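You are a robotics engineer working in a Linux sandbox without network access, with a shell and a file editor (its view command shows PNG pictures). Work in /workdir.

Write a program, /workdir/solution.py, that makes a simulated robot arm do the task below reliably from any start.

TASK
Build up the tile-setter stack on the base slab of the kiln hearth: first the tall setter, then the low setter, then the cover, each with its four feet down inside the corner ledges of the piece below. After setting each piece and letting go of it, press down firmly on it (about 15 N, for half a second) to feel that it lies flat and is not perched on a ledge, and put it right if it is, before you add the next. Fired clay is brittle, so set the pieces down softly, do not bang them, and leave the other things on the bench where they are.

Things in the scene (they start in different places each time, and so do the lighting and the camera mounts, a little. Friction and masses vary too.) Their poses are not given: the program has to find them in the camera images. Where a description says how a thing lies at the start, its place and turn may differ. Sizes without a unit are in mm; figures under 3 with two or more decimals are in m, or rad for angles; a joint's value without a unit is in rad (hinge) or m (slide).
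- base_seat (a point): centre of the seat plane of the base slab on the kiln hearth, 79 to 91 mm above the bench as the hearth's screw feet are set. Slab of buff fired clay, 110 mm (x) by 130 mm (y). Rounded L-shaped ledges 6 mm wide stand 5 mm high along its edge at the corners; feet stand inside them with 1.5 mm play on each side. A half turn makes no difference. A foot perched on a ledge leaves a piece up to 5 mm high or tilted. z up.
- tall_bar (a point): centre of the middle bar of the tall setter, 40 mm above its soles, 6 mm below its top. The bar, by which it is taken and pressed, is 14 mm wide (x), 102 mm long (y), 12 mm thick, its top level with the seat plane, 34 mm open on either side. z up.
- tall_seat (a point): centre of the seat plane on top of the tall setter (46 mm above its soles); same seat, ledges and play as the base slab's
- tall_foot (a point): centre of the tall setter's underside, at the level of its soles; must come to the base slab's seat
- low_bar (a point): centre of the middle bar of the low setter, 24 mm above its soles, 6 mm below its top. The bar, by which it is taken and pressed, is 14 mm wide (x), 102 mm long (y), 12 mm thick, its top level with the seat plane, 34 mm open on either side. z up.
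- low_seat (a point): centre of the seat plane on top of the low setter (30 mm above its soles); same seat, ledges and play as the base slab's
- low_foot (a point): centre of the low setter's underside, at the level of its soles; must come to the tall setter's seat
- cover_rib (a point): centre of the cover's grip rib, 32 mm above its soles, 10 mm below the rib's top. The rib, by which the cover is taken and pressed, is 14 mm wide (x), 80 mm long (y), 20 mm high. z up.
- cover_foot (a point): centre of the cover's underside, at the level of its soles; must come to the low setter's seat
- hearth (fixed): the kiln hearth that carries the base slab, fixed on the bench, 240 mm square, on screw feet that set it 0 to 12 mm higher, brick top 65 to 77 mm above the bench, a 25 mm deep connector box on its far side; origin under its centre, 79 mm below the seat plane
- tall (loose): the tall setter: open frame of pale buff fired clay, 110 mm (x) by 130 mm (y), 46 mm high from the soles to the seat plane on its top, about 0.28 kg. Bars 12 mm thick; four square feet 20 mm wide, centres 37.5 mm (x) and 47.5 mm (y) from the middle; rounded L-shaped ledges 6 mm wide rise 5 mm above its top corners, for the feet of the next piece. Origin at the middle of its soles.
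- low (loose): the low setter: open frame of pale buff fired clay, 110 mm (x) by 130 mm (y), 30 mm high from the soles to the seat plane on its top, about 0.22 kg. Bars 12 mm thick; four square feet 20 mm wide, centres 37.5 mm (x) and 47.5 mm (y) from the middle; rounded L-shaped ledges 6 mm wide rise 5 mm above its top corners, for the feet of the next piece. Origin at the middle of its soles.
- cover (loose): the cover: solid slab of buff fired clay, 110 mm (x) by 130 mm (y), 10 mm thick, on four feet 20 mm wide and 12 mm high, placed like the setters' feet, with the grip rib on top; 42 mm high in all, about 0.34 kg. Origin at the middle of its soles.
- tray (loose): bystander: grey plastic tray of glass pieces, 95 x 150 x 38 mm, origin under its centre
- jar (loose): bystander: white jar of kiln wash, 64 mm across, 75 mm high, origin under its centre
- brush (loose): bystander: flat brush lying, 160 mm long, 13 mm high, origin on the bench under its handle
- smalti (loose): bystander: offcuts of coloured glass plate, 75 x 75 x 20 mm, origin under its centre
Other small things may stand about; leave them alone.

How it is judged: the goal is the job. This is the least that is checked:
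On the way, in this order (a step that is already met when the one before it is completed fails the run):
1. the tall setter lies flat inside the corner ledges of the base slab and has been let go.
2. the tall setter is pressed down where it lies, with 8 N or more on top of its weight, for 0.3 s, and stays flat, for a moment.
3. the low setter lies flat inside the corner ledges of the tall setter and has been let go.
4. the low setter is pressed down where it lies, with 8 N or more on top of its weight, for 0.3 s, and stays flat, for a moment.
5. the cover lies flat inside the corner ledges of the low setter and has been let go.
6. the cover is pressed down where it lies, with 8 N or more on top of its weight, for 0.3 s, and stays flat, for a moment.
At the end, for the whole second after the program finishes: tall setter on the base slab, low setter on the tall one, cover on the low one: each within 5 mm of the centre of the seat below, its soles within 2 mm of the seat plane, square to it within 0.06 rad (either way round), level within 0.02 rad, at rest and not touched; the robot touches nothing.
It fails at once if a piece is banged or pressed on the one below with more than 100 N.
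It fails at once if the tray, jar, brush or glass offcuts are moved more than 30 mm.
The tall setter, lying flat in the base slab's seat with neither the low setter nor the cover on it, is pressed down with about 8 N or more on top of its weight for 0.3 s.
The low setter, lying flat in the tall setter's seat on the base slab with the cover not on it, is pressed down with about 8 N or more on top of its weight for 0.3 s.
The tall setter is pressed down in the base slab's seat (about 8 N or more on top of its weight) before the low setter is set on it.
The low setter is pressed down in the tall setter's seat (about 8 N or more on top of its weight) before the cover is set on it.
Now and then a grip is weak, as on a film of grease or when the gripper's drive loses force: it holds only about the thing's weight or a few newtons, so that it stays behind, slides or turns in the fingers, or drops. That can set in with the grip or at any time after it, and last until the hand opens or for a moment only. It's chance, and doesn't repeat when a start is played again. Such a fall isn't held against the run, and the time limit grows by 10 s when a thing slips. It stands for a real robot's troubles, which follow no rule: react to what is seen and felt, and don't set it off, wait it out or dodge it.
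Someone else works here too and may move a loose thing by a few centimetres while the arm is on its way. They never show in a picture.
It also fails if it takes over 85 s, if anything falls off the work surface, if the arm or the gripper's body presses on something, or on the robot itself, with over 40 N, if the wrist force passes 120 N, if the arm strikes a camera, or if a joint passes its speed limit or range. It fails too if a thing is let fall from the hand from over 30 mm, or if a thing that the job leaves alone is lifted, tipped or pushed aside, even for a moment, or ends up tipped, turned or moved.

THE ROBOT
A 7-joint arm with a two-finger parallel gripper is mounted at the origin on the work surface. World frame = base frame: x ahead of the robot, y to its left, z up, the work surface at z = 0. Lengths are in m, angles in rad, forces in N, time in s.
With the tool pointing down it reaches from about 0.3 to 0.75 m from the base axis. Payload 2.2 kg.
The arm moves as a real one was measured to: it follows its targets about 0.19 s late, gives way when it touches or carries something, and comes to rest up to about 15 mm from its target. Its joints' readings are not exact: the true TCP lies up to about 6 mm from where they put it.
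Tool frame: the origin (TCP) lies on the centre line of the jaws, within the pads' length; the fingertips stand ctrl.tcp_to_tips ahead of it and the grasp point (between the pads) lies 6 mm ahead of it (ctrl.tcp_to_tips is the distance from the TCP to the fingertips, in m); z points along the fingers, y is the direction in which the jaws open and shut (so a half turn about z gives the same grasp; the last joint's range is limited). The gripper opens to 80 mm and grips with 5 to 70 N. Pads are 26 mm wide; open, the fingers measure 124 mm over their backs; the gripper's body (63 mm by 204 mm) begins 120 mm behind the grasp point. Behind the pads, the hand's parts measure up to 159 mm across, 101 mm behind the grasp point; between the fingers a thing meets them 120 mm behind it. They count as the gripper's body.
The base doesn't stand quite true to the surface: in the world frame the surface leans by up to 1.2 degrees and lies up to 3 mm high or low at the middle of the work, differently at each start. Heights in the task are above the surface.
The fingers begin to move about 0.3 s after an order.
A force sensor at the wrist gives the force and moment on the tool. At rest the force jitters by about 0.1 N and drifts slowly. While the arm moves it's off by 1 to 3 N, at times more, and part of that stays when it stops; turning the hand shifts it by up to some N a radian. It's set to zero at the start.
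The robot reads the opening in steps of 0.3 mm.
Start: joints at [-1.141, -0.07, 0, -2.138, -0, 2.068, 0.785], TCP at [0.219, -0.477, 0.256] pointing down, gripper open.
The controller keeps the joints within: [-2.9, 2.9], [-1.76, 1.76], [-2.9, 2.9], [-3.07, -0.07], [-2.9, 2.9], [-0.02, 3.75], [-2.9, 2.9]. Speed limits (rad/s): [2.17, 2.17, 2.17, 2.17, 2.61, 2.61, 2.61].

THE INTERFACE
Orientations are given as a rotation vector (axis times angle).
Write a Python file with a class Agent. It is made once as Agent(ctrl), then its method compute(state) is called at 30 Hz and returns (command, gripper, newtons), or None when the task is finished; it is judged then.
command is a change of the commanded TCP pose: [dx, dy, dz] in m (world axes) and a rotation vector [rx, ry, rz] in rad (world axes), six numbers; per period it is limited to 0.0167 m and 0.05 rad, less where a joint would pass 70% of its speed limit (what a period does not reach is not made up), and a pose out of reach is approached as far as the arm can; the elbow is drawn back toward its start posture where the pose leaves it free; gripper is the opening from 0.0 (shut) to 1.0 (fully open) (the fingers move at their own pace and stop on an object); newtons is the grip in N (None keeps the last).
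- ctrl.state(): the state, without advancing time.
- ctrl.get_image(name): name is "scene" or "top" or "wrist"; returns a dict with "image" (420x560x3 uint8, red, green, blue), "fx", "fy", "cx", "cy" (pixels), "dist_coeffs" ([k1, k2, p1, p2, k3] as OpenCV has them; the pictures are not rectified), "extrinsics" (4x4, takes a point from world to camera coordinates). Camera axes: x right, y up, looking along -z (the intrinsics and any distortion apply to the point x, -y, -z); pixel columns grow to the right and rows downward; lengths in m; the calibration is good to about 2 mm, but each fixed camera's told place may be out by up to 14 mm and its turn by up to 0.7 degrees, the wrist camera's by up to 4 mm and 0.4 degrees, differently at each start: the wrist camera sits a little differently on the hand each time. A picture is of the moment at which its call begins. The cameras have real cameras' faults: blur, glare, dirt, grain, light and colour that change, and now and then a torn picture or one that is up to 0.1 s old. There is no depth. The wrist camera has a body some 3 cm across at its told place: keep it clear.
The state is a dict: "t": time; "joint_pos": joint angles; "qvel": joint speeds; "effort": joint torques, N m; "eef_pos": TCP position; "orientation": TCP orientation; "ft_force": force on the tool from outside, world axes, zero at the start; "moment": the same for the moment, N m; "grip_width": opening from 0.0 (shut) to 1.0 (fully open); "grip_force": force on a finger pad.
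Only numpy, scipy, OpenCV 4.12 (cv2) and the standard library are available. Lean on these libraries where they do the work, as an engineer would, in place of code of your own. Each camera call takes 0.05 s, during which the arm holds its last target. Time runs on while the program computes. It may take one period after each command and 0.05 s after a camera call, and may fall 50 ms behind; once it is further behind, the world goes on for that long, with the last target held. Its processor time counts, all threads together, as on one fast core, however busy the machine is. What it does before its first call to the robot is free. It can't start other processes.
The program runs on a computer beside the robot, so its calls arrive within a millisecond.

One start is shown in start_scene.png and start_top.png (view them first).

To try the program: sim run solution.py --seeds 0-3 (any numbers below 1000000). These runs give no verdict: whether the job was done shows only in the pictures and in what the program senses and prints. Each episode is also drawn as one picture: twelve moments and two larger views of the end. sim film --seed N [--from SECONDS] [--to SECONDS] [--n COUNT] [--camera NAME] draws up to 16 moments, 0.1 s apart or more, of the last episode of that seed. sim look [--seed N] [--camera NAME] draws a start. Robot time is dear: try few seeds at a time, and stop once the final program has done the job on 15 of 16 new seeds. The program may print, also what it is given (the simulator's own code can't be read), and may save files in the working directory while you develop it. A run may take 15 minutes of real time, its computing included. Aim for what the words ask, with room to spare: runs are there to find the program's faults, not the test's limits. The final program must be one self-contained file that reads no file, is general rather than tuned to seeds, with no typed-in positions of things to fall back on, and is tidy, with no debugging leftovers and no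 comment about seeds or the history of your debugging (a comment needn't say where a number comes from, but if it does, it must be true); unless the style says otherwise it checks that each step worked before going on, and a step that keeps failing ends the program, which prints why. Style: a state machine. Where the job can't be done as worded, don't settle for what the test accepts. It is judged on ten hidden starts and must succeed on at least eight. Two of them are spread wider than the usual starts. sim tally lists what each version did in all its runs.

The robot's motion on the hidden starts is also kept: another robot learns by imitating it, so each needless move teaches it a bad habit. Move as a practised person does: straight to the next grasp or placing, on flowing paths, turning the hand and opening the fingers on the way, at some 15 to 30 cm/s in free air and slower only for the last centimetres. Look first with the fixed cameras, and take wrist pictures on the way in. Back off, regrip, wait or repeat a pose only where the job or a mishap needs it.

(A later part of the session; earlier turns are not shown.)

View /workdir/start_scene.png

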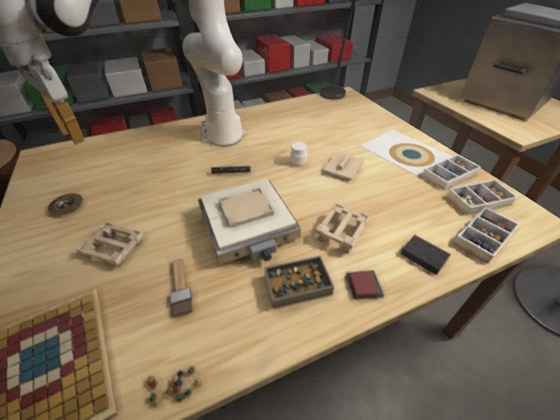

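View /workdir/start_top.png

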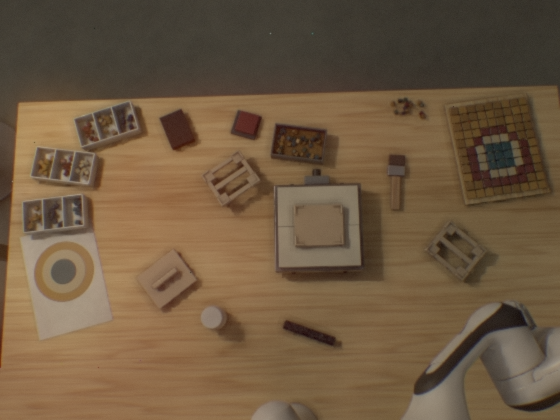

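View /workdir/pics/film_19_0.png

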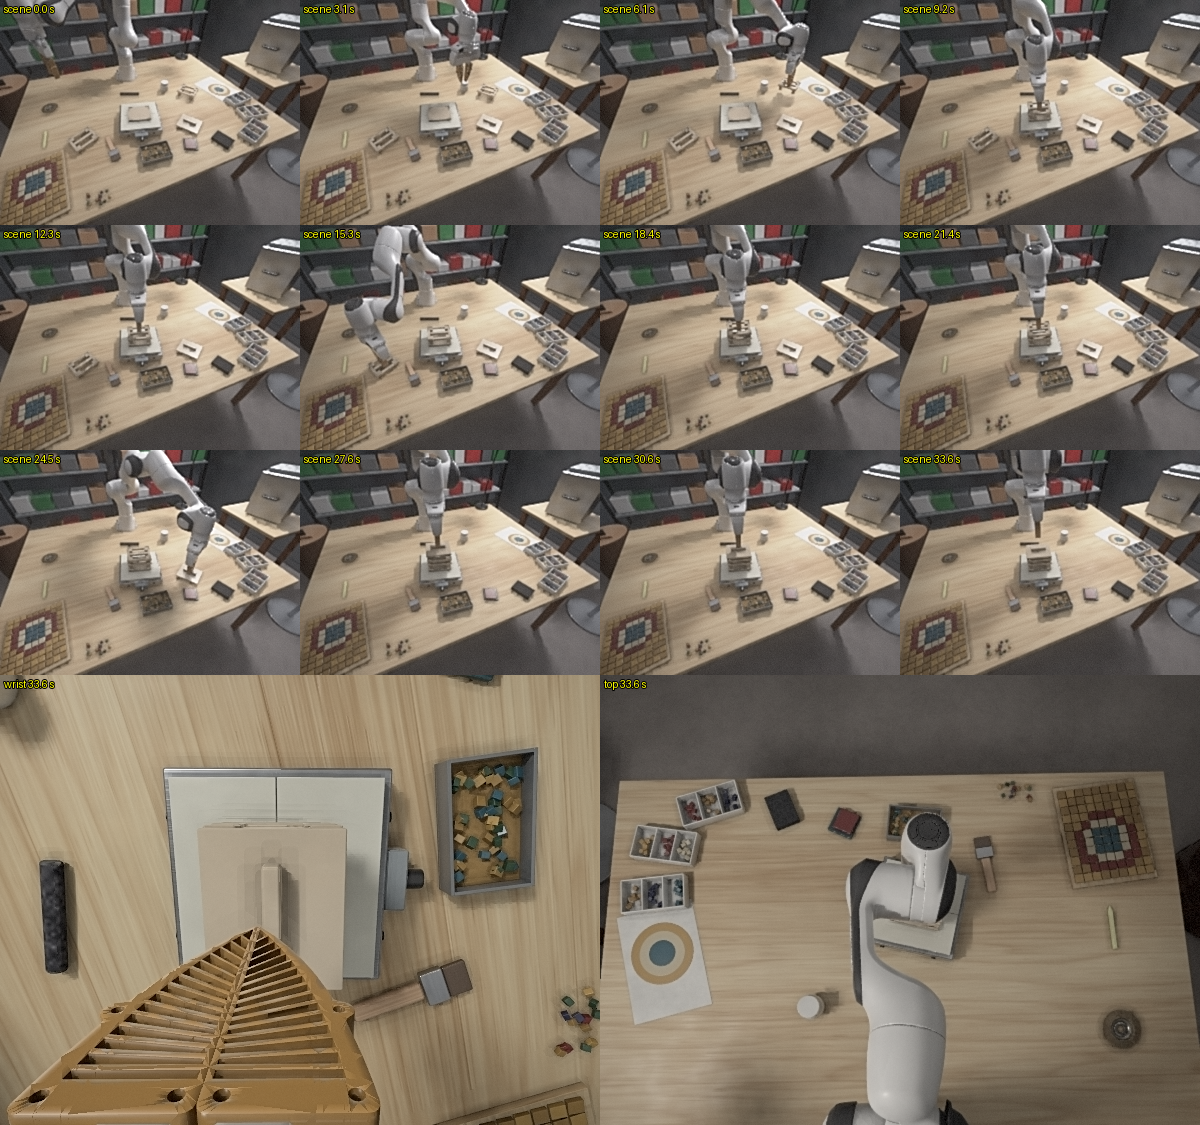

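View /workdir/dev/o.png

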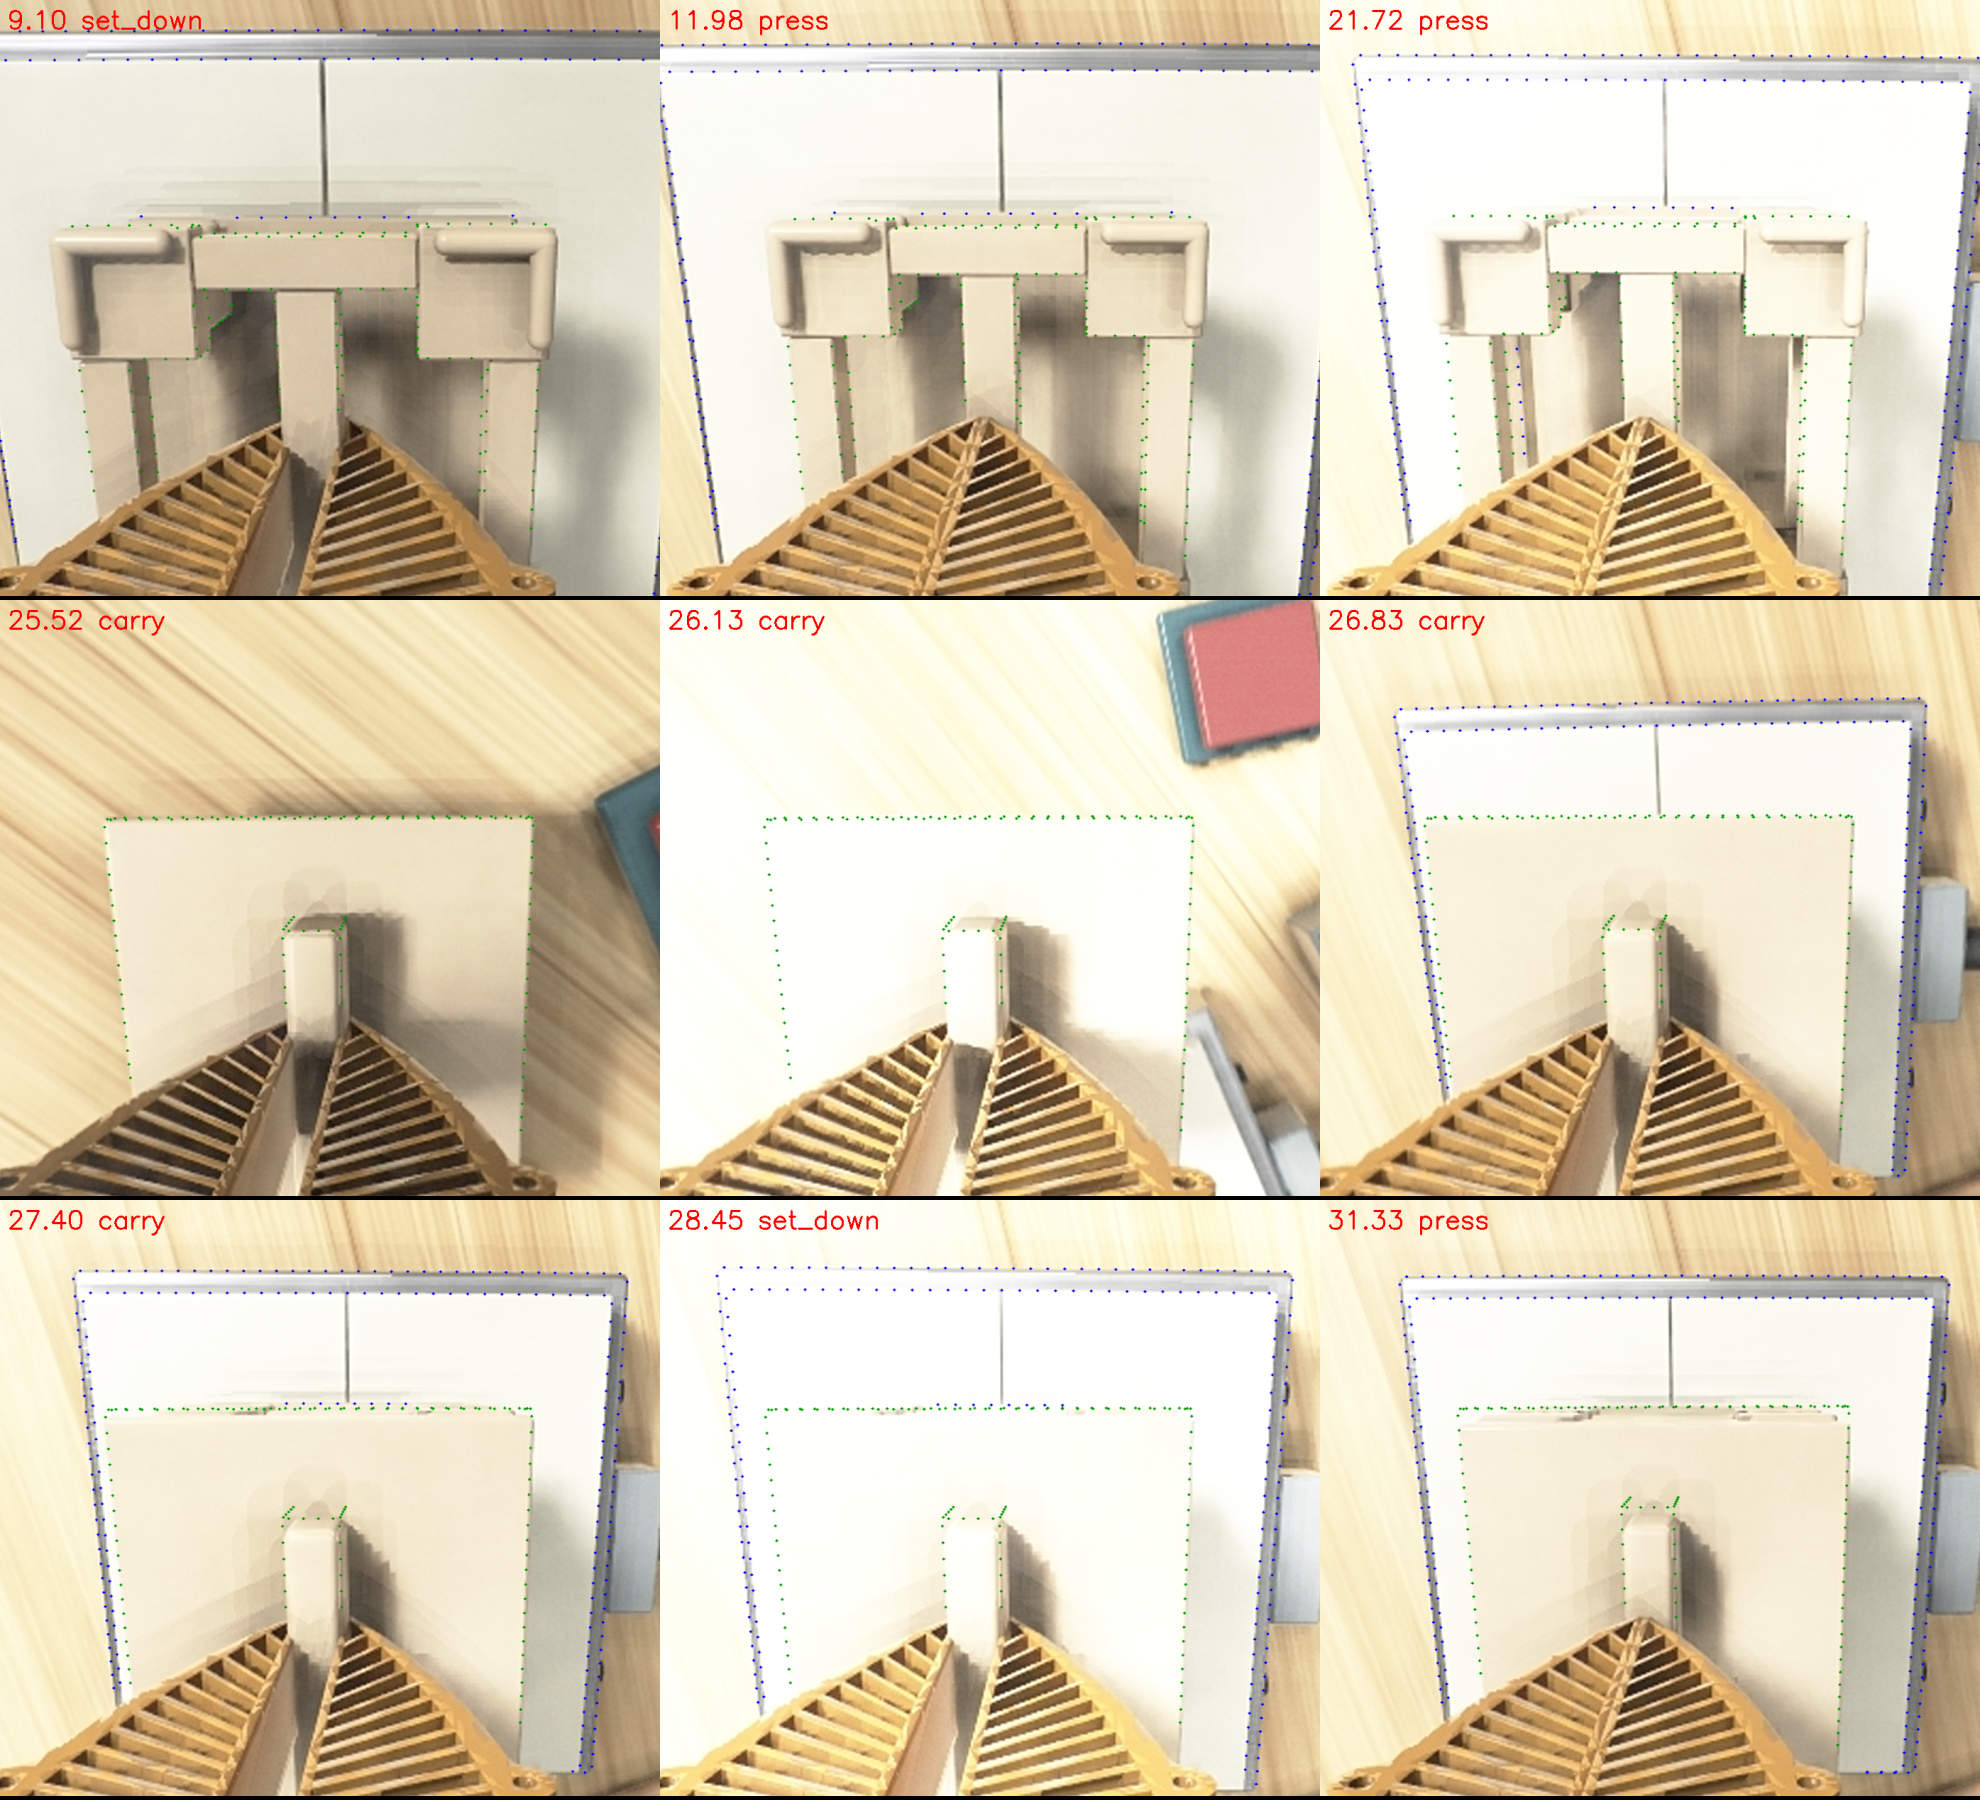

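```bash
cd /workdir/dev; cat > tr.py <<'E'
import sys;sys.path.insert(0,'..')
import pickle,numpy as np
from scipy.spatial.transform import Rotation as R
np.set_printoptions(precision=1,suppress=True,linewidth=220,formatter={'float':'{:6.1f}'.format})
d=pickle.load(open('data/r_%s.pkl'%sys.argv[1],'rb'));a,b=float(sys.argv[2]),float(sys.argv[3]);k=int(sys.argv[4]) if len(sys.argv)>4 else 2
for l in [l for l in d['log'] if a<=l['st']['t']<=b][::k]:
    st=l['st'];x=l['ref'];Rr=R.from_rotvec([x[3],x[4],0])*R.from_rotvec([0,0,x[5]])*R.from_rotvec([np.pi,0,0])
    e=(R.from_rotvec(st['orientation'])*Rr.inv()).as_rotvec()
    print('%5.2f %-8s'%(st['t'],l['name']),st['eef_pos']*1e3,'e',(st['eef_pos']-x[:3])*1e3,np.degrees(e),'cmd',l['cmd'][0][:3]*1e3 if l['cmd'] else '','F',st['ft_force'],'w %.1f g %.0f'%(st['grip_width']*80,st['grip_force']),'' if l['push'] is None else '%.1f'%l['push'])
E
python3 tr.py 658 2.9 13.2
```

```text
 2.90 reach    [ 385.4   97.5  196.7] e [  -1.0   -3.8    2.2] [  -0.1   -0.2    0.1] cmd [   1.5    9.7   -2.6] F [   0.2   -1.2    0.7] w 32.1 g 0 
 2.97 reach    [ 386.9  116.5  191.0] e [  -1.7   -3.5    2.0] [   0.0   -0.1    0.0] cmd [   1.2   10.7   -2.8] F [  -0.1    0.3    0.8] w 32.1 g 0 
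 3.03 reach    [ 388.4  134.6  185.4] e [  -2.1   -4.2    1.8] [  -0.1    0.0    0.0] cmd [   0.6   10.1   -3.0] F [  -0.2   -1.3    1.6] w 32.1 g 0 
 3.10 reach    [ 390.5  152.9  180.0] e [  -1.8   -4.7    2.0] [  -0.2   -0.0    0.0] cmd [   0.9    9.6   -3.1] F [   0.3    0.8    0.4] w 32.1 g 0 
 3.17 reach    [ 392.5  171.8  174.9] e [  -1.5   -4.6    2.3] [  -0.2   -0.1   -0.0] cmd [   1.1    9.9   -3.0] F [  -1.3   -0.6   -0.9] w 32.1 g 0 
 3.23 reach    [ 394.2  190.6  169.9] e [  -1.6   -4.6    2.7] [  -0.2   -0.0    0.0] cmd [   1.3   10.1   -2.9] F [  -0.1   -1.2   -0.7] w 32.1 g 0 
 3.30 reach    [ 395.8  209.3  164.7] e [  -1.6   -4.7    3.0] [  -0.2   -0.1    0.1] cmd [   1.2    9.8   -3.0] F [  -0.6   -1.2   -0.4] w 32.1 g 0 
 3.37 reach    [ 397.7  228.2  159.5] e [  -1.6   -4.6    3.3] [  -0.2   -0.1    0.1] cmd [   1.4    9.7   -3.0] F [  -1.0   -1.7   -0.3] w 32.1 g 0 
 3.43 reach    [ 399.6  247.1  154.3] e [  -1.6   -4.3    3.6] [  -0.2   -0.1    0.1] cmd [   1.5    9.9   -3.0] F [  -1.1   -0.3    1.2] w 32.1 g 0 
 3.50 reach    [ 401.8  266.0  149.1] e [  -1.7   -4.2    3.8] [  -0.1   -0.1    0.1] cmd [   1.3    8.7   -3.0] F [  -0.1   -0.0   -1.1] w 32.1 g 0 
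 3.57 reach    [ 404.3  285.0  143.9] e [  -1.7   -3.8    4.1] [  -0.1   -0.0    0.1] cmd [   2.7   11.7   -6.7] F [  -0.8   -2.3   -0.2] w 32.1 g 0 
 3.73 reach    [ 409.0  329.4  130.3] e [  -3.9   -2.9    4.1] [   0.4    0.5   -0.4] cmd [  -0.8    2.6   -1.1] F [  -0.9    1.6    0.0] w 32.1 g 0 
 3.80 reach    [ 410.9  339.6  124.8] e [  -4.1   -5.8    3.9] [   0.5    0.7   -0.7] cmd [  -3.3   -0.1   -0.2] F [  -0.5   -1.1    0.6] w 32.1 g 0 
 3.92 reach    [ 415.3  354.5  114.8] e [  -0.3   -4.4    1.6] [   0.2    0.3    0.0] cmd [  -4.5   -5.3    7.0] F [   0.4    0.4   -1.1] w 32.1 g 0 
 3.98 reach    [ 413.6  361.2  109.3] e [  -0.6   -0.4   -1.1] [   0.3    0.6    0.0] cmd [   1.2   -0.4   -0.2] F [  -0.3    1.1    0.4] w 32.1 g 0 
 4.05 reach    [ 410.1  364.0  105.5] e [  -2.0    2.3   -3.3] [   0.4    0.8   -0.1] cmd [   3.8   -1.0   -8.1] F [  -1.0    0.5   -1.3] w 32.1 g 0 
 4.17 reach    [ 408.1  362.8  104.2] e [  -1.8    2.9   -3.1] [   0.2    0.6   -0.2] cmd [  -0.6    0.5   -3.0] F [  -1.2   -0.9   -0.3] w 32.1 g 0 
 4.23 reach    [ 409.3  361.6  104.2] e [  -0.4    2.3   -1.6] [   0.1    0.3   -0.2] cmd [  -0.7    0.2   -2.5] F [  -0.9   -1.5    1.2] w 32.1 g 0 
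 4.35 reach    [ 411.3  359.7   99.7] e [   1.3    0.5   -0.1] [  -0.0   -0.1   -0.0] cmd [   0.6   -0.2   -3.0] F [  -0.6   -1.2   -0.2] w 32.1 g 0 
 4.42 reach    [ 410.7  359.3   95.3] e [   0.4    0.1    0.5] [  -0.1   -0.0   -0.0] cmd [  -0.0   -0.2   -3.2] F [  -1.5   -0.4    0.3] w 32.1 g 0 
 4.48 reach    [ 410.6  359.4   90.2] e [   0.1    0.1    1.2] [  -0.1   -0.1    0.0] cmd [  -0.4   -0.1   -5.8] F [  -1.0   -0.1    0.1] w 32.1 g 0 
 4.60 reach    [ 410.6  359.6   79.1] e [   0.1    0.2    1.2] [  -0.1   -0.1    0.0] cmd [   0.3    0.1   -1.6] F [  -0.4   -0.2   -0.3] w 32.1 g 0 
 4.67 reach    [ 410.4  359.6   72.9] e [  -0.1    0.1    1.1] [  -0.1    0.0    0.0] cmd [  -0.3    0.0   -0.8] F [  -0.8   -1.2   -0.6] w 32.1 g 0 
 4.73 reach    [ 410.5  359.5   67.2] e [   0.1    0.1    0.5] [  -0.1    0.0    0.0] cmd [  -1.1    0.6   -0.1] F [  -0.5   -1.0    0.2] w 32.1 g 0 
 4.80 reach    [ 410.7  359.5   62.2] e [   0.2   -0.0   -0.3] [  -0.1    0.1    0.0] cmd [   0.2   -0.1    0.1] F [  -1.0   -0.8   -0.8] w 32.1 g 0 
 4.87 reach    [ 410.5  359.6   58.5] e [   0.0    0.1   -1.2] [  -0.1    0.1    0.0] cmd [   0.3   -0.4    0.5] F [  -0.5   -1.2   -0.5] w 32.1 g 0 
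 4.93 grip     [ 410.0  360.2   56.3] e [  -0.5    0.6   -1.7] [   0.0    0.2    0.0] cmd [  -1.1   -1.8    2.5] F [  -0.7   -0.0   -0.5] w 32.1 g 0 
 5.00 grip     [ 410.1  360.4   55.6] e [  -0.4    0.9   -1.8] [   0.0    0.2    0.1] cmd [  -0.2    0.2   -0.2] F [  -1.0   -0.5   -0.5] w 32.1 g 0 
 5.07 grip     [ 410.6  360.1   55.5] e [   0.1    0.6   -1.7] [  -0.0    0.1    0.0] cmd [   0.2    0.5    0.2] F [  -0.7   -0.8   -0.4] w 32.1 g 0 
 5.13 grip     [ 411.0  359.6   55.5] e [   0.5    0.1   -1.8] [  -0.1   -0.0    0.0] cmd [  -0.1    0.0    0.1] F [  -1.2   -0.8   -0.4] w 32.1 g 0 
 5.20 grip     [ 411.3  359.4   55.6] e [   0.8   -0.2   -1.7] [  -0.2   -0.1    0.0] cmd [   0.1    0.1    0.1] F [  -1.1   -1.0   -0.2] w 32.1 g 0 
 5.27 grip     [ 411.3  359.4   55.8] e [   0.8   -0.1   -1.4] [  -0.2   -0.1   -0.0] cmd [  -0.0   -0.1    0.0] F [  -0.7   -1.0    0.1] w 28.6 g 0 
 5.33 grip     [ 411.2  359.7   56.1] e [   0.7    0.2   -1.1] [  -0.2   -0.1   -0.1] cmd [  -0.1    0.1    0.1] F [  -0.9   -0.7   -0.2] w 22.9 g 0 
 5.40 grip     [ 411.2  359.9   56.4] e [   0.7    0.4   -0.8] [  -0.2   -0.1   -0.0] cmd [  -0.2   -0.0   -0.0] F [  -1.0   -0.3   -0.3] w 16.5 g 0 
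 5.47 grip     [ 411.2  359.9   56.6] e [   0.6    0.4   -0.7] [  -0.1   -0.1   -0.0] cmd [  -0.0    0.0    0.3] F [  -0.7   -0.4   -0.3] w 11.4 g 50 
 5.53 carry    [ 411.2  359.9   56.6] e [   0.6    0.4   -0.7] [  -0.1   -0.1   -0.1] cmd [  -0.5   -0.7    1.2] F [  -0.6   -0.6   -0.5] w 11.4 g 50 
 5.60 carry    [ 411.2  359.9   56.6] e [   0.6    0.4   -0.7] [  -0.1   -0.1   -0.1] cmd [   0.3    0.1    4.2] F [  -0.7   -0.5   -0.7] w 11.4 g 50 
 5.67 carry    [ 411.1  359.9   56.6] e [   0.6    0.4   -0.6] [  -0.1   -0.1   -0.1] cmd [   0.6    0.1    6.0] F [  -0.6   -0.5   -1.8] w 11.4 g 50 
 5.73 carry    [ 411.0  359.9   57.0] e [   0.5    0.3   -1.4] [  -0.0   -0.0   -0.0] cmd [   1.1    0.7    8.0] F [  -0.5   -0.9   -2.9] w 11.4 g 50 
 5.80 carry    [ 410.8  359.7   59.1] e [   0.3    0.1   -3.0] [  -0.0    0.1   -0.1] cmd [  -0.2    2.3    9.1] F [  -0.6   -0.5   -4.0] w 11.4 g 50 
 5.87 carry    [ 410.8  359.2   64.6] e [   0.3   -0.3   -4.8] [  -0.0    0.1   -0.1] cmd [   0.2   -2.0    8.0] F [  -0.9   -1.5   -4.4] w 11.4 g 50 
 5.93 carry    [ 411.4  359.1   74.5] e [   0.9   -0.4   -5.7] [  -0.1    0.1   -0.1] cmd [  -3.9   -8.4    5.4] F [  -0.1   -0.6   -3.8] w 11.4 g 50 
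 6.05 carry    [ 414.1  359.2  101.2] e [   3.1    1.2   -4.6] [   0.0   -0.1   -0.1] cmd [   2.1   -8.1    5.9] F [  -0.4    1.0   -2.3] w 11.4 g 50 
 6.12 carry    [ 415.9  356.0  117.6] e [   3.6    1.8   -4.1] [   0.1   -0.3   -0.3] cmd [   2.2   -7.9    2.7] F [  -1.4    1.2   -2.0] w 11.4 g 50 
 6.18 carry    [ 417.9  349.1  132.6] e [   3.2    2.0   -3.4] [   0.0   -0.5   -0.2] cmd [   2.5   -7.8    0.5] F [  -1.9    0.9   -0.8] w 11.4 g 50 
 6.25 carry    [ 421.0  338.2  145.6] e [   2.7    1.8   -1.7] [  -0.1   -0.5   -0.1] cmd [   2.4   -8.0   -0.3] F [  -2.4    0.3   -1.0] w 11.4 g 50 
 6.32 carry    [ 425.5  324.4  155.4] e [   2.6    1.7    0.4] [  -0.0   -0.6   -0.2] cmd [   5.8   -4.5   -1.2] F [  -2.5   -0.4    0.0] w 11.4 g 50 
 6.38 carry    [ 430.8  307.9  161.3] e [   2.4    1.6    2.0] [  -0.0   -0.7   -0.2] cmd [   3.3   -8.3    1.3] F [  -1.1   -0.4   -1.0] w 11.4 g 50 
 6.45 carry    [ 436.1  290.1  163.3] e [   1.8    1.4    2.7] [   0.0   -0.7   -0.3] cmd [   3.9   -8.5    0.3] F [  -0.7    0.1   -2.0] w 11.4 g 50 
 6.52 carry    [ 440.8  272.0  163.1] e [   0.6    1.0    2.4] [  -0.0   -0.4   -0.3] cmd [   3.3   -8.4    0.3] F [  -2.7   -1.8   -3.2] w 11.4 g 50 
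 6.58 carry    [ 445.9  253.9  162.4] e [  -0.2    0.6    1.7] [  -0.1   -0.2   -0.3] cmd [   4.3  -12.6   -0.1] F [  -2.1   -1.7   -3.0] w 11.4 g 50 
 6.70 carry    [ 456.0  223.5  161.6] e [  -0.5    1.2    0.8] [  -0.1   -0.1   -0.4] cmd [   4.2  -11.8   -0.2] F [   1.6   -2.4   -1.7] w 11.4 g 50 
 6.77 carry    [ 461.1  208.7  161.5] e [  -1.4    4.0    0.8] [  -0.0   -0.1   -0.8] cmd [   4.1  -10.8   -0.1] F [  -0.9   -0.8   -3.2] w 11.4 g 50 
 6.83 carry    [ 466.1  193.2  161.6] e [  -2.3    6.3    0.8] [  -0.1   -0.1   -0.6] cmd [   3.6   -9.6   -0.1] F [  -0.7    0.0   -2.1] w 11.4 g 50 
 6.90 carry    [ 472.2  174.9  161.7] e [  -2.1    5.6    1.0] [  -0.0   -0.1   -0.2] cmd [   2.4   -8.3   -0.1] F [  -2.0    0.2   -0.7] w 11.4 g 50 
 6.97 carry    [ 479.3  154.5  161.9] e [  -1.0    2.9    1.1] [  -0.0   -0.1   -0.3] cmd [   9.4   -5.7   -0.7] F [  -0.5   -0.8   -2.2] w 11.4 g 50 
 7.03 carry    [ 485.8  134.2  162.0] e [  -0.4    0.3    1.3] [   0.0   -0.2   -0.4] cmd [   4.0   -8.3    0.0] F [   1.0   -2.4   -1.7] w 11.4 g 50 
 7.10 carry    [ 490.9  115.6  162.0] e [  -1.3   -0.5    1.3] [   0.1   -0.2   -0.4] cmd [   3.0   -9.0   -0.3] F [  -0.4   -1.3   -1.8] w 11.4 g 50 
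 7.17 carry    [ 496.4   99.2  162.3] e [  -1.6    0.8    1.6] [   0.1   -0.3   -0.3] cmd [   2.8   -8.9   -0.3] F [  -0.9    0.5   -0.9] w 11.4 g 50 
 7.28 carry    [ 507.3   71.1  162.9] e [  -1.2    3.6    2.2] [   0.0   -0.5   -0.2] cmd [   4.4  -12.1   -0.1] F [  -0.5   -0.9   -2.9] w 11.4 g 50 
 7.35 carry    [ 512.8   55.1  162.8] e [  -1.6    5.3    2.1] [  -0.0   -0.4   -0.6] cmd [   4.5  -12.2    0.0] F [   0.5   -1.4   -1.6] w 11.4 g 50 
 7.42 carry    [ 517.8   40.0  162.5] e [  -2.5    7.9    1.8] [  -0.1   -0.4   -0.8] cmd [   3.1   -8.7   -0.6] F [  -2.1    0.4   -2.2] w 11.4 g 50 
 7.48 carry    [ 523.5   23.3  162.4] e [  -2.8    8.9    1.7] [  -0.1   -0.3   -0.5] cmd [   1.8   -5.2   -1.2] F [  -1.4    1.5   -3.0] w 11.4 g 50 
 7.55 carry    [ 530.1    3.8  162.6] e [  -2.1    7.1    2.0] [  -0.0   -0.4   -0.2] cmd [   4.4   -8.6   -3.8] F [   0.3    0.0   -2.8] w 11.4 g 50 
 7.67 carry    [ 540.8  -29.9  161.9] e [  -0.9    1.7    2.5] [  -0.1   -0.4   -0.5] cmd [   0.1   -3.7   -1.9] F [  -1.0   -3.0   -3.2] w 11.4 g 50 
 7.73 carry    [ 544.9  -43.4  160.0] e [  -1.1    0.9    2.3] [  -0.1   -0.4   -0.6] cmd [  -0.6   -4.2   -1.3] F [  -0.5   -1.6   -1.8] w 11.4 g 50 
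 7.80 carry    [ 547.3  -52.6  157.0] e [  -1.4    1.1    1.9] [  -0.0   -0.3   -0.2] cmd [   0.1   -0.1   -0.4] F [  -0.0   -1.7   -2.1] w 11.4 g 50 
 7.92 carry    [ 548.7  -61.7  150.2] e [  -0.9    1.3    1.2] [   0.1   -0.3   -0.1] cmd [  -2.2    1.8   -0.9] F [  -0.7   -0.8   -2.3] w 11.4 g 50 
 7.98 carry    [ 549.0  -62.9  147.0] e [  -0.3    1.6    0.7] [   0.2   -0.2   -0.1] cmd [  -1.4   -0.3    1.0] F [  -0.8   -1.7   -2.7] w 11.4 g 50 
 8.05 carry    [ 548.9  -63.0  144.6] e [  -0.2    1.7   -0.0] [   0.2   -0.1    0.1] cmd [   0.0    0.4    0.1] F [  -0.7   -0.5   -3.5] w 11.4 g 50 
 8.12 set_down [ 548.8  -63.6  143.6] e [  -0.1    1.0   -0.5] [   0.1    0.0    0.1] cmd [  -0.8    1.6   -1.1] F [  -0.5   -0.4   -3.2] w 11.4 g 50 
 8.23 set_down [ 548.9  -65.4  144.3] e [   0.4   -0.8   -0.5] [  -0.1    0.0    0.1] cmd [   2.6   -1.1   -3.9] F [  -0.7   -1.0   -2.2] w 11.4 g 50 
 8.30 set_down [ 549.0  -66.0  144.7] e [   0.6   -1.4   -0.2] [  -0.0    0.0    0.1] cmd [   0.2    0.3   -0.8] F [  -0.6   -1.3   -2.3] w 11.4 g 50 
 8.37 set_down [ 549.0  -66.1  144.7] e [   0.6   -1.5   -0.0] [  -0.0   -0.0    0.1] cmd [  -0.0   -0.1   -0.8] F [  -0.9   -1.5   -2.4] w 11.4 g 50 
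 8.43 set_down [ 549.1  -65.6  144.2] e [   0.6   -0.9    0.3] [  -0.0   -0.1    0.1] cmd [  -0.2   -0.6   -0.7] F [  -1.0   -1.3   -2.2] w 11.4 g 50 
 8.50 set_down [ 549.0  -65.0  143.2] e [   0.5   -0.2    0.7] [  -0.0   -0.1    0.2] cmd [  -0.1   -1.4   -0.8] F [  -0.5   -0.7   -2.4] w 11.4 g 50 
 8.57 set_down [ 548.7  -64.6  141.9] e [   0.2    0.2    0.8] [  -0.0   -0.1    0.2] cmd [   0.2    1.3   -0.9] F [  -0.4   -0.7   -2.7] w 11.4 g 50 
 8.63 set_down [ 548.5  -64.7  140.4] e [   0.0    0.2    0.8] [  -0.0   -0.0    0.2] cmd [  -0.0    0.3   -0.7] F [  -0.6   -1.4   -3.0] w 11.4 g 50 
 8.70 set_down [ 548.4  -65.0  138.9] e [  -0.0   -0.1    0.7] [  -0.0   -0.0    0.2] cmd [  -0.3   -1.7   -0.7] F [  -0.7   -1.3   -2.4] w 11.4 g 50 
 8.77 set_down [ 548.4  -65.1  137.2] e [  -0.1   -0.2    0.5] [  -0.0   -0.0    0.2] cmd [  -0.2   -0.6   -0.8] F [  -0.1   -1.0   -2.8] w 11.4 g 50 
 8.83 set_down [ 548.4  -65.1  135.6] e [  -0.1   -0.2    0.4] [  -0.0   -0.0    0.2] cmd [   0.3    2.2   -0.8] F [  -0.8   -0.8   -2.8] w 11.4 g 50 
 8.90 set_down [ 548.3  -65.2  134.0] e [  -0.1   -0.3    0.3] [  -0.0   -0.0    0.2] cmd [   0.1    0.1   -0.6] F [  -0.8   -1.2   -2.8] w 11.4 g 50 
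 8.97 set_down [ 548.3  -65.2  132.5] e [  -0.1   -0.3    0.2] [  -0.0   -0.0    0.2] cmd [  -0.4   -2.3   -0.7] F [  -1.3   -1.7   -1.5] w 11.4 g 50 
 9.03 set_down [ 548.8  -65.1  131.7] e [   0.3    0.0   -0.1] [   0.0   -0.1    0.0] cmd [  -1.4    0.3    0.5] F [  -1.2   -1.3    1.4] w 11.4 g 50 0.5
 9.10 release  [ 549.2  -65.1  131.8] e [   0.8    0.0   -0.0] [   0.0   -0.2   -0.0] cmd [   0.7    1.6   -0.5] F [  -2.7   -0.7    1.1] w 11.4 g 50 0.5
 9.22 release  [ 549.2  -65.1  131.8] e [   0.7    0.0   -0.0] [   0.0   -0.1   -0.0] cmd [  -0.1   -0.1    0.0] F [  -2.0   -1.2    0.8] w 11.4 g 50 0.5
 9.28 release  [ 549.2  -65.1  131.8] e [   0.7    0.0   -0.1] [   0.0   -0.1   -0.0] cmd [  -0.3   -0.3    0.1] F [  -2.1   -1.2    1.0] w 11.4 g 50 0.5
 9.35 release  [ 549.2  -65.1  131.8] e [   0.7    0.0   -0.1] [   0.1   -0.1   -0.0] cmd [   0.1   -0.2   -0.0] F [  -2.2   -1.1    1.4] w 11.4 g 50 0.5
 9.42 release  [ 549.2  -65.1  131.7] e [   0.7    0.0   -0.1] [   0.1   -0.1   -0.0] cmd [  -0.1    0.2   -0.0] F [  -2.4   -1.1    1.5] w 11.4 g 50 0.5
 9.48 release  [ 549.1  -65.0  131.7] e [   0.7    0.1   -0.1] [   0.1   -0.1   -0.0] cmd [   0.2   -0.3   -0.1] F [  -1.4   -1.1   -0.4] w 12.7 g 8 0.5
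 9.55 release  [ 549.1  -64.9  131.7] e [   0.6    0.2    0.0] [   0.1   -0.1   -0.0] cmd [  -0.1   -0.1    2.6] F [  -0.7   -1.2    0.0] w 17.5 g 0 
 9.62 release  [ 549.1  -64.6  131.6] e [   0.7    0.5   -0.0] [   0.1   -0.1    0.0] cmd [   1.4   -0.3    3.0] F [  -0.5   -1.1    0.3] w 23.2 g 0 
 9.68 release  [ 549.1  -64.4  131.6] e [   0.7    0.7   -0.1] [   0.2   -0.1    0.0] cmd [   0.0   -0.2    3.3] F [  -0.5   -1.3    0.2] w 25.4 g 0 
 9.75 release  [ 548.8  -64.3  131.8] e [   0.3    0.8   -0.6] [   0.2   -0.0    0.0] cmd [  -0.0   -0.0    3.7] F [  -0.9   -1.4   -0.5] w 25.8 g 0 
 9.82 release  [ 548.6  -64.2  133.3] e [   0.2    0.9   -1.5] [   0.2    0.1    0.1] cmd [  -0.4   -0.1    3.3] F [  -0.6   -1.0   -1.0] w 26.1 g 0 
 9.88 release  [ 549.1  -64.4  136.9] e [   0.7    0.8   -2.3] [   0.2    0.1    0.1] cmd [  -0.3   -0.1    2.0] F [  -1.0   -1.3   -1.0] w 26.1 g 0 
 9.95 release  [ 549.7  -64.5  142.3] e [   1.4    0.7   -2.9] [   0.2    0.1    0.1] cmd [  -0.1   -0.0    1.1] F [  -0.8   -0.7   -0.9] w 26.1 g 0 
10.02 release  [ 550.0  -64.6  148.8] e [   1.8    0.6   -2.9] [   0.2    0.0    0.1] cmd [  -0.0   -0.2    0.2] F [  -1.0   -0.2   -0.9] w 26.1 g 0 
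10.08 release  [ 550.0  -64.7  155.0] e [   1.8    0.6   -2.3] [   0.2   -0.1    0.1] cmd [   0.0    0.0   -0.2] F [  -0.3   -0.4    0.4] w 26.1 g 0 
10.15 release  [ 549.6  -64.8  159.9] e [   1.4    0.5   -1.2] [   0.2   -0.1    0.1] cmd [  -0.6    0.1   -0.0] F [  -0.4   -0.3    0.1] w 26.1 g 0 
10.22 release  [ 549.0  -64.9  163.0] e [   0.9    0.5   -0.1] [   0.2   -0.2    0.0] cmd [   2.0   -0.3   -2.7] F [  -1.2   -0.9    0.4] w 26.1 g 0 
10.28 release  [ 548.5  -64.9  164.5] e [   0.4    0.4    0.9] [   0.1   -0.1    0.0] cmd [   0.4   -0.2   -0.6] F [  -0.8   -1.2    0.2] w 26.1 g 0 
10.35 release  [ 548.5  -65.0  164.6] e [   0.3    0.4    1.1] [   0.1   -0.1    0.0] cmd [   0.2   -0.1   -0.1] F [  -1.1   -1.3   -0.6] w 26.1 g 0 
10.42 release  [ 548.4  -65.0  164.6] e [   0.3    0.3    1.0] [   0.1   -0.1    0.0] cmd [  -0.2   -0.0   -0.0] F [  -0.5   -1.1    0.1] w 22.6 g 0 
10.48 press    [ 548.4  -65.1  164.5] e [   0.2    0.3    1.0] [   0.1   -0.1    0.0] cmd [   0.5   -0.1   -1.7] F [  -0.3   -1.0   -0.1] w 16.9 g 0 
10.55 press    [ 548.4  -65.1  164.5] e [   0.2    0.2    1.0] [   0.1   -0.1    0.0] cmd [  -0.6    0.3   -1.4] F [  -0.6   -0.9   -0.1] w 10.5 g 0 
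10.62 press    [ 548.4  -65.1  164.4] e [   0.2    0.2    1.0] [   0.1   -0.1    0.0] cmd [   0.1    0.5   -1.0] F [  -0.5   -1.0    0.2] w 3.8 g 0 
10.68 press    [ 547.8  -65.0  163.7] e [  -0.3    0.3    0.9] [   0.1   -0.0    0.0] cmd [   0.6    0.2   -0.5] F [  -0.1   -1.1    0.8] w 1.0 g 0 
10.75 press    [ 546.9  -64.9  162.3] e [  -1.3    0.4    0.6] [   0.1    0.1    0.0] cmd [   0.1   -0.2   -0.9] F [  -1.0   -1.3    0.5] w 0.3 g 0 
10.82 press    [ 546.4  -64.9  160.5] e [  -1.8    0.4    0.5] [   0.2    0.2    0.0] cmd [  -0.1    0.2   -0.9] F [  -1.0   -1.4    0.0] w 0.3 g 0 
10.88 press    [ 546.4  -64.9  158.8] e [  -1.8    0.4    0.4] [   0.2    0.2    0.0] cmd [   0.2    0.3   -0.8] F [  -0.8   -1.0    0.4] w 0.3 g 0 
10.95 press    [ 546.5  -64.9  157.0] e [  -1.6    0.4    0.3] [   0.1    0.2    0.0] cmd [   0.1   -0.1   -0.8] F [  -0.3   -1.2   -0.2] w 0.3 g 0 
11.02 press    [ 546.7  -64.9  155.3] e [   0.0    0.0    0.0] [   0.0    0.0    0.0] cmd [  -6.9   -0.3    2.3] F [  -1.5   -1.1    3.8] w 0.3 g 2 3.8
11.08 press    [ 546.8  -64.9  155.1] e [   0.1   -0.0   -0.2] [   0.0   -0.0   -0.0] cmd [  -1.0    0.0   -2.3] F [  -3.1   -0.9    5.6] w 0.3 g 3 6.2
11.15 press    [ 546.8  -64.9  155.1] e [   0.1   -0.0   -0.2] [   0.0   -0.0   -0.0] cmd [  -1.0    0.4   -2.4] F [  -3.0   -0.8    5.6] w 0.3 g 3 8.7
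11.22 press    [ 546.7  -64.9  155.1] e [   0.0   -0.0   -0.2] [   0.0   -0.0   -0.0] cmd [  -0.9   -0.0   -2.4] F [  -2.3   -0.8    6.1] w 0.3 g 3 11.2
11.28 press    [ 546.5  -64.9  154.9] e [  -0.2    0.0   -0.4] [   0.0    0.0   -0.0] cmd [  -1.1   -0.2   -2.4] F [  -1.2   -1.2    7.8] w 0.3 g 4 13.7
11.35 press    [ 546.4  -64.9  154.7] e [  -0.3    0.0   -0.6] [   0.0    0.0   -0.0] cmd [   0.2   -0.1   -0.1] F [  -1.0   -1.1   10.1] w 0.3 g 5 15.0
11.42 press    [ 546.3  -64.9  154.5] e [  -0.3    0.0   -0.8] [   0.1    0.1   -0.0] cmd [   0.0   -0.0   -0.0] F [  -0.8   -1.3   12.7] w 0.3 g 7 15.0
11.48 press    [ 546.3  -64.9  154.5] e [  -0.3    0.0   -0.8] [   0.0    0.1   -0.0] cmd [  -0.1    0.0   -0.3] F [  -0.8   -1.1   13.2] w 0.3 g 7 15.1
11.55 press    [ 546.3  -64.9  154.5] e [  -0.3    0.0   -0.8] [   0.1    0.1   -0.0] cmd [   0.1   -0.1   -0.3] F [  -0.6   -0.9   13.5] w 0.3 g 7 15.4
11.62 press    [ 546.3  -64.9  154.4] e [  -0.3    0.0   -0.8] [   0.1    0.1   -0.0] cmd [   0.4   -0.1   -0.4] F [  -0.9   -1.2   13.5] w 0.3 g 7 15.7
11.68 press    [ 546.3  -64.9  154.4] e [  -0.3    0.0   -0.9] [   0.1    0.1   -0.0] cmd [  -0.3    0.0   -0.2] F [  -0.6   -1.0   13.7] w 0.3 g 7 15.9
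11.75 press    [ 546.3  -64.9  154.4] e [  -0.4    0.0   -0.9] [   0.1    0.1    0.0] cmd [  -0.1   -0.3   -0.2] F [  -0.6   -1.3   13.9] w 0.3 g 7 16.1
11.82 press    [ 546.3  -64.9  154.4] e [  -0.3    0.0   -0.9] [   0.0    0.1    0.0] cmd [  -0.1   -0.1   -0.2] F [  -0.6   -1.4   13.9] w 0.3 g 7 16.3
11.88 press    [ 546.3  -64.9  154.4] e [  -0.4    0.0   -0.9] [   0.1    0.1    0.0] cmd [  -0.1    0.1   -0.2] F [  -0.7   -1.2   14.1] w 0.3 g 7 16.4
11.95 press    [ 546.3  -64.9  154.4] e [  -0.4    0.0   -0.9] [   0.1    0.1    0.0] cmd [   0.0    0.3   -0.1] F [  -0.5   -1.2   14.3] w 0.3 g 7 16.6
12.07 press    [ 546.3  -64.9  154.4] e [  -0.4    0.0   -0.9] [   0.0    0.1    0.0] cmd [   2.6   -0.3    7.1] F [  -0.4   -1.5   14.6] w 0.3 g 7 12.9
12.13 press    [ 546.3  -64.9  154.4] e [  -0.4    0.0   -0.9] [   0.0    0.1    0.0] cmd [   2.8   -0.1    7.1] F [  -0.6   -1.2   14.5] w 0.3 g 7 5.5
12.20 reach    [ 546.4  -64.9  154.5] e [  -0.3    0.0    0.0] [   0.0    0.1    0.0] cmd [  -0.4   -0.8    6.8] F [  -0.9   -1.3   13.3] w 0.3 g 7 
12.27 reach    [ 546.7  -64.9  155.1] e [   0.0    0.0    0.6] [   0.0   -0.0    0.0] cmd [   0.2   -4.1    4.9] F [  -2.1   -1.1    5.8] w 0.3 g 3 
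12.33 reach    [ 546.8  -65.0  155.7] e [   0.2   -0.0    1.1] [   0.0   -0.1    0.0] cmd [   0.4   -4.8    5.2] F [  -1.1   -0.4    0.6] w 0.3 g 0 
12.40 reach    [ 547.2  -66.1  156.9] e [   0.4   -0.1    0.5] [  -0.0   -0.1   -0.1] cmd [   0.9   -5.3    3.1] F [  -1.5    0.1   -1.4] w 0.3 g 0 
12.47 reach    [ 547.7  -69.5  160.6] e [   0.6   -0.3   -1.1] [  -0.2    0.0   -0.2] cmd [   1.0   -5.3   -0.1] F [  -1.4    1.1   -0.9] w 0.3 g 0 
12.53 reach    [ 549.1  -75.4  167.0] e [   1.4    0.4   -2.8] [  -0.3    0.0   -0.3] cmd [   4.7   -8.9   -6.3] F [  -0.9    2.1    0.1] w 1.6 g 0 
12.60 reach    [ 550.9  -84.6  174.3] e [   2.2    1.4   -3.1] [  -0.3   -0.2   -0.4] cmd [   1.3   -8.8   -0.1] F [  -0.1    1.6    1.1] w 6.7 g 0 
12.67 reach    [ 552.2  -97.8  180.2] e [   2.2    1.9   -2.0] [  -0.3   -0.3   -0.5] cmd [   1.7   -8.3    0.9] F [  -1.3   -0.3    0.4] w 12.7 g 0 
12.73 reach    [ 552.6 -114.0  183.6] e [   1.1    2.3   -0.0] [  -0.4   -0.3   -0.6] cmd [   1.6   -9.0   -0.5] F [  -1.1   -1.0    1.1] w 19.4 g 0 
12.80 reach    [ 553.0 -132.2  185.2] e [  -0.3    2.5    1.6] [  -0.4   -0.2   -0.6] cmd [   1.0   -9.3   -0.4] F [  -1.7   -0.3    0.3] w 26.1 g 0 
12.87 reach    [ 554.0 -150.9  185.9] e [  -1.0    2.3    2.3] [  -0.5   -0.1   -0.6] cmd [   1.0   -9.4   -1.2] F [  -1.4   -0.9    0.1] w 30.5 g 0 
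12.93 reach    [ 555.4 -169.8  185.7] e [  -1.3    1.9    2.1] [  -0.6   -0.1   -0.6] cmd [   1.0   -9.7   -1.9] F [  -0.4   -1.4   -0.0] w 31.5 g 0 
13.00 reach    [ 557.0 -188.4  184.8] e [  -1.5    1.9    1.6] [  -0.7   -0.0   -0.6] cmd [   3.5  -10.4   -3.4] F [  -0.3   -2.2    0.5] w 31.8 g 0 
13.07 reach    [ 558.7 -206.8  183.0] e [  -1.5    2.1    1.4] [  -0.7    0.0   -0.6] cmd [   1.1   -9.6   -3.6] F [   0.1   -0.3    0.3] w 32.1 g 0 
13.13 reach    [ 560.8 -225.3  180.3] e [  -1.2    2.2    1.6] [  -0.7   -0.1   -0.6] cmd [   1.2   -9.6   -4.1] F [  -0.4   -1.3    1.2] w 32.1 g 0 
13.20 reach    [ 562.8 -243.5  176.2] e [  -1.0    2.6    2.1] [  -0.6   -0.1   -0.5] cmd [   1.5   -9.2   -4.2] F [  -0.7   -0.9    1.2] w 32.1 g 0
```

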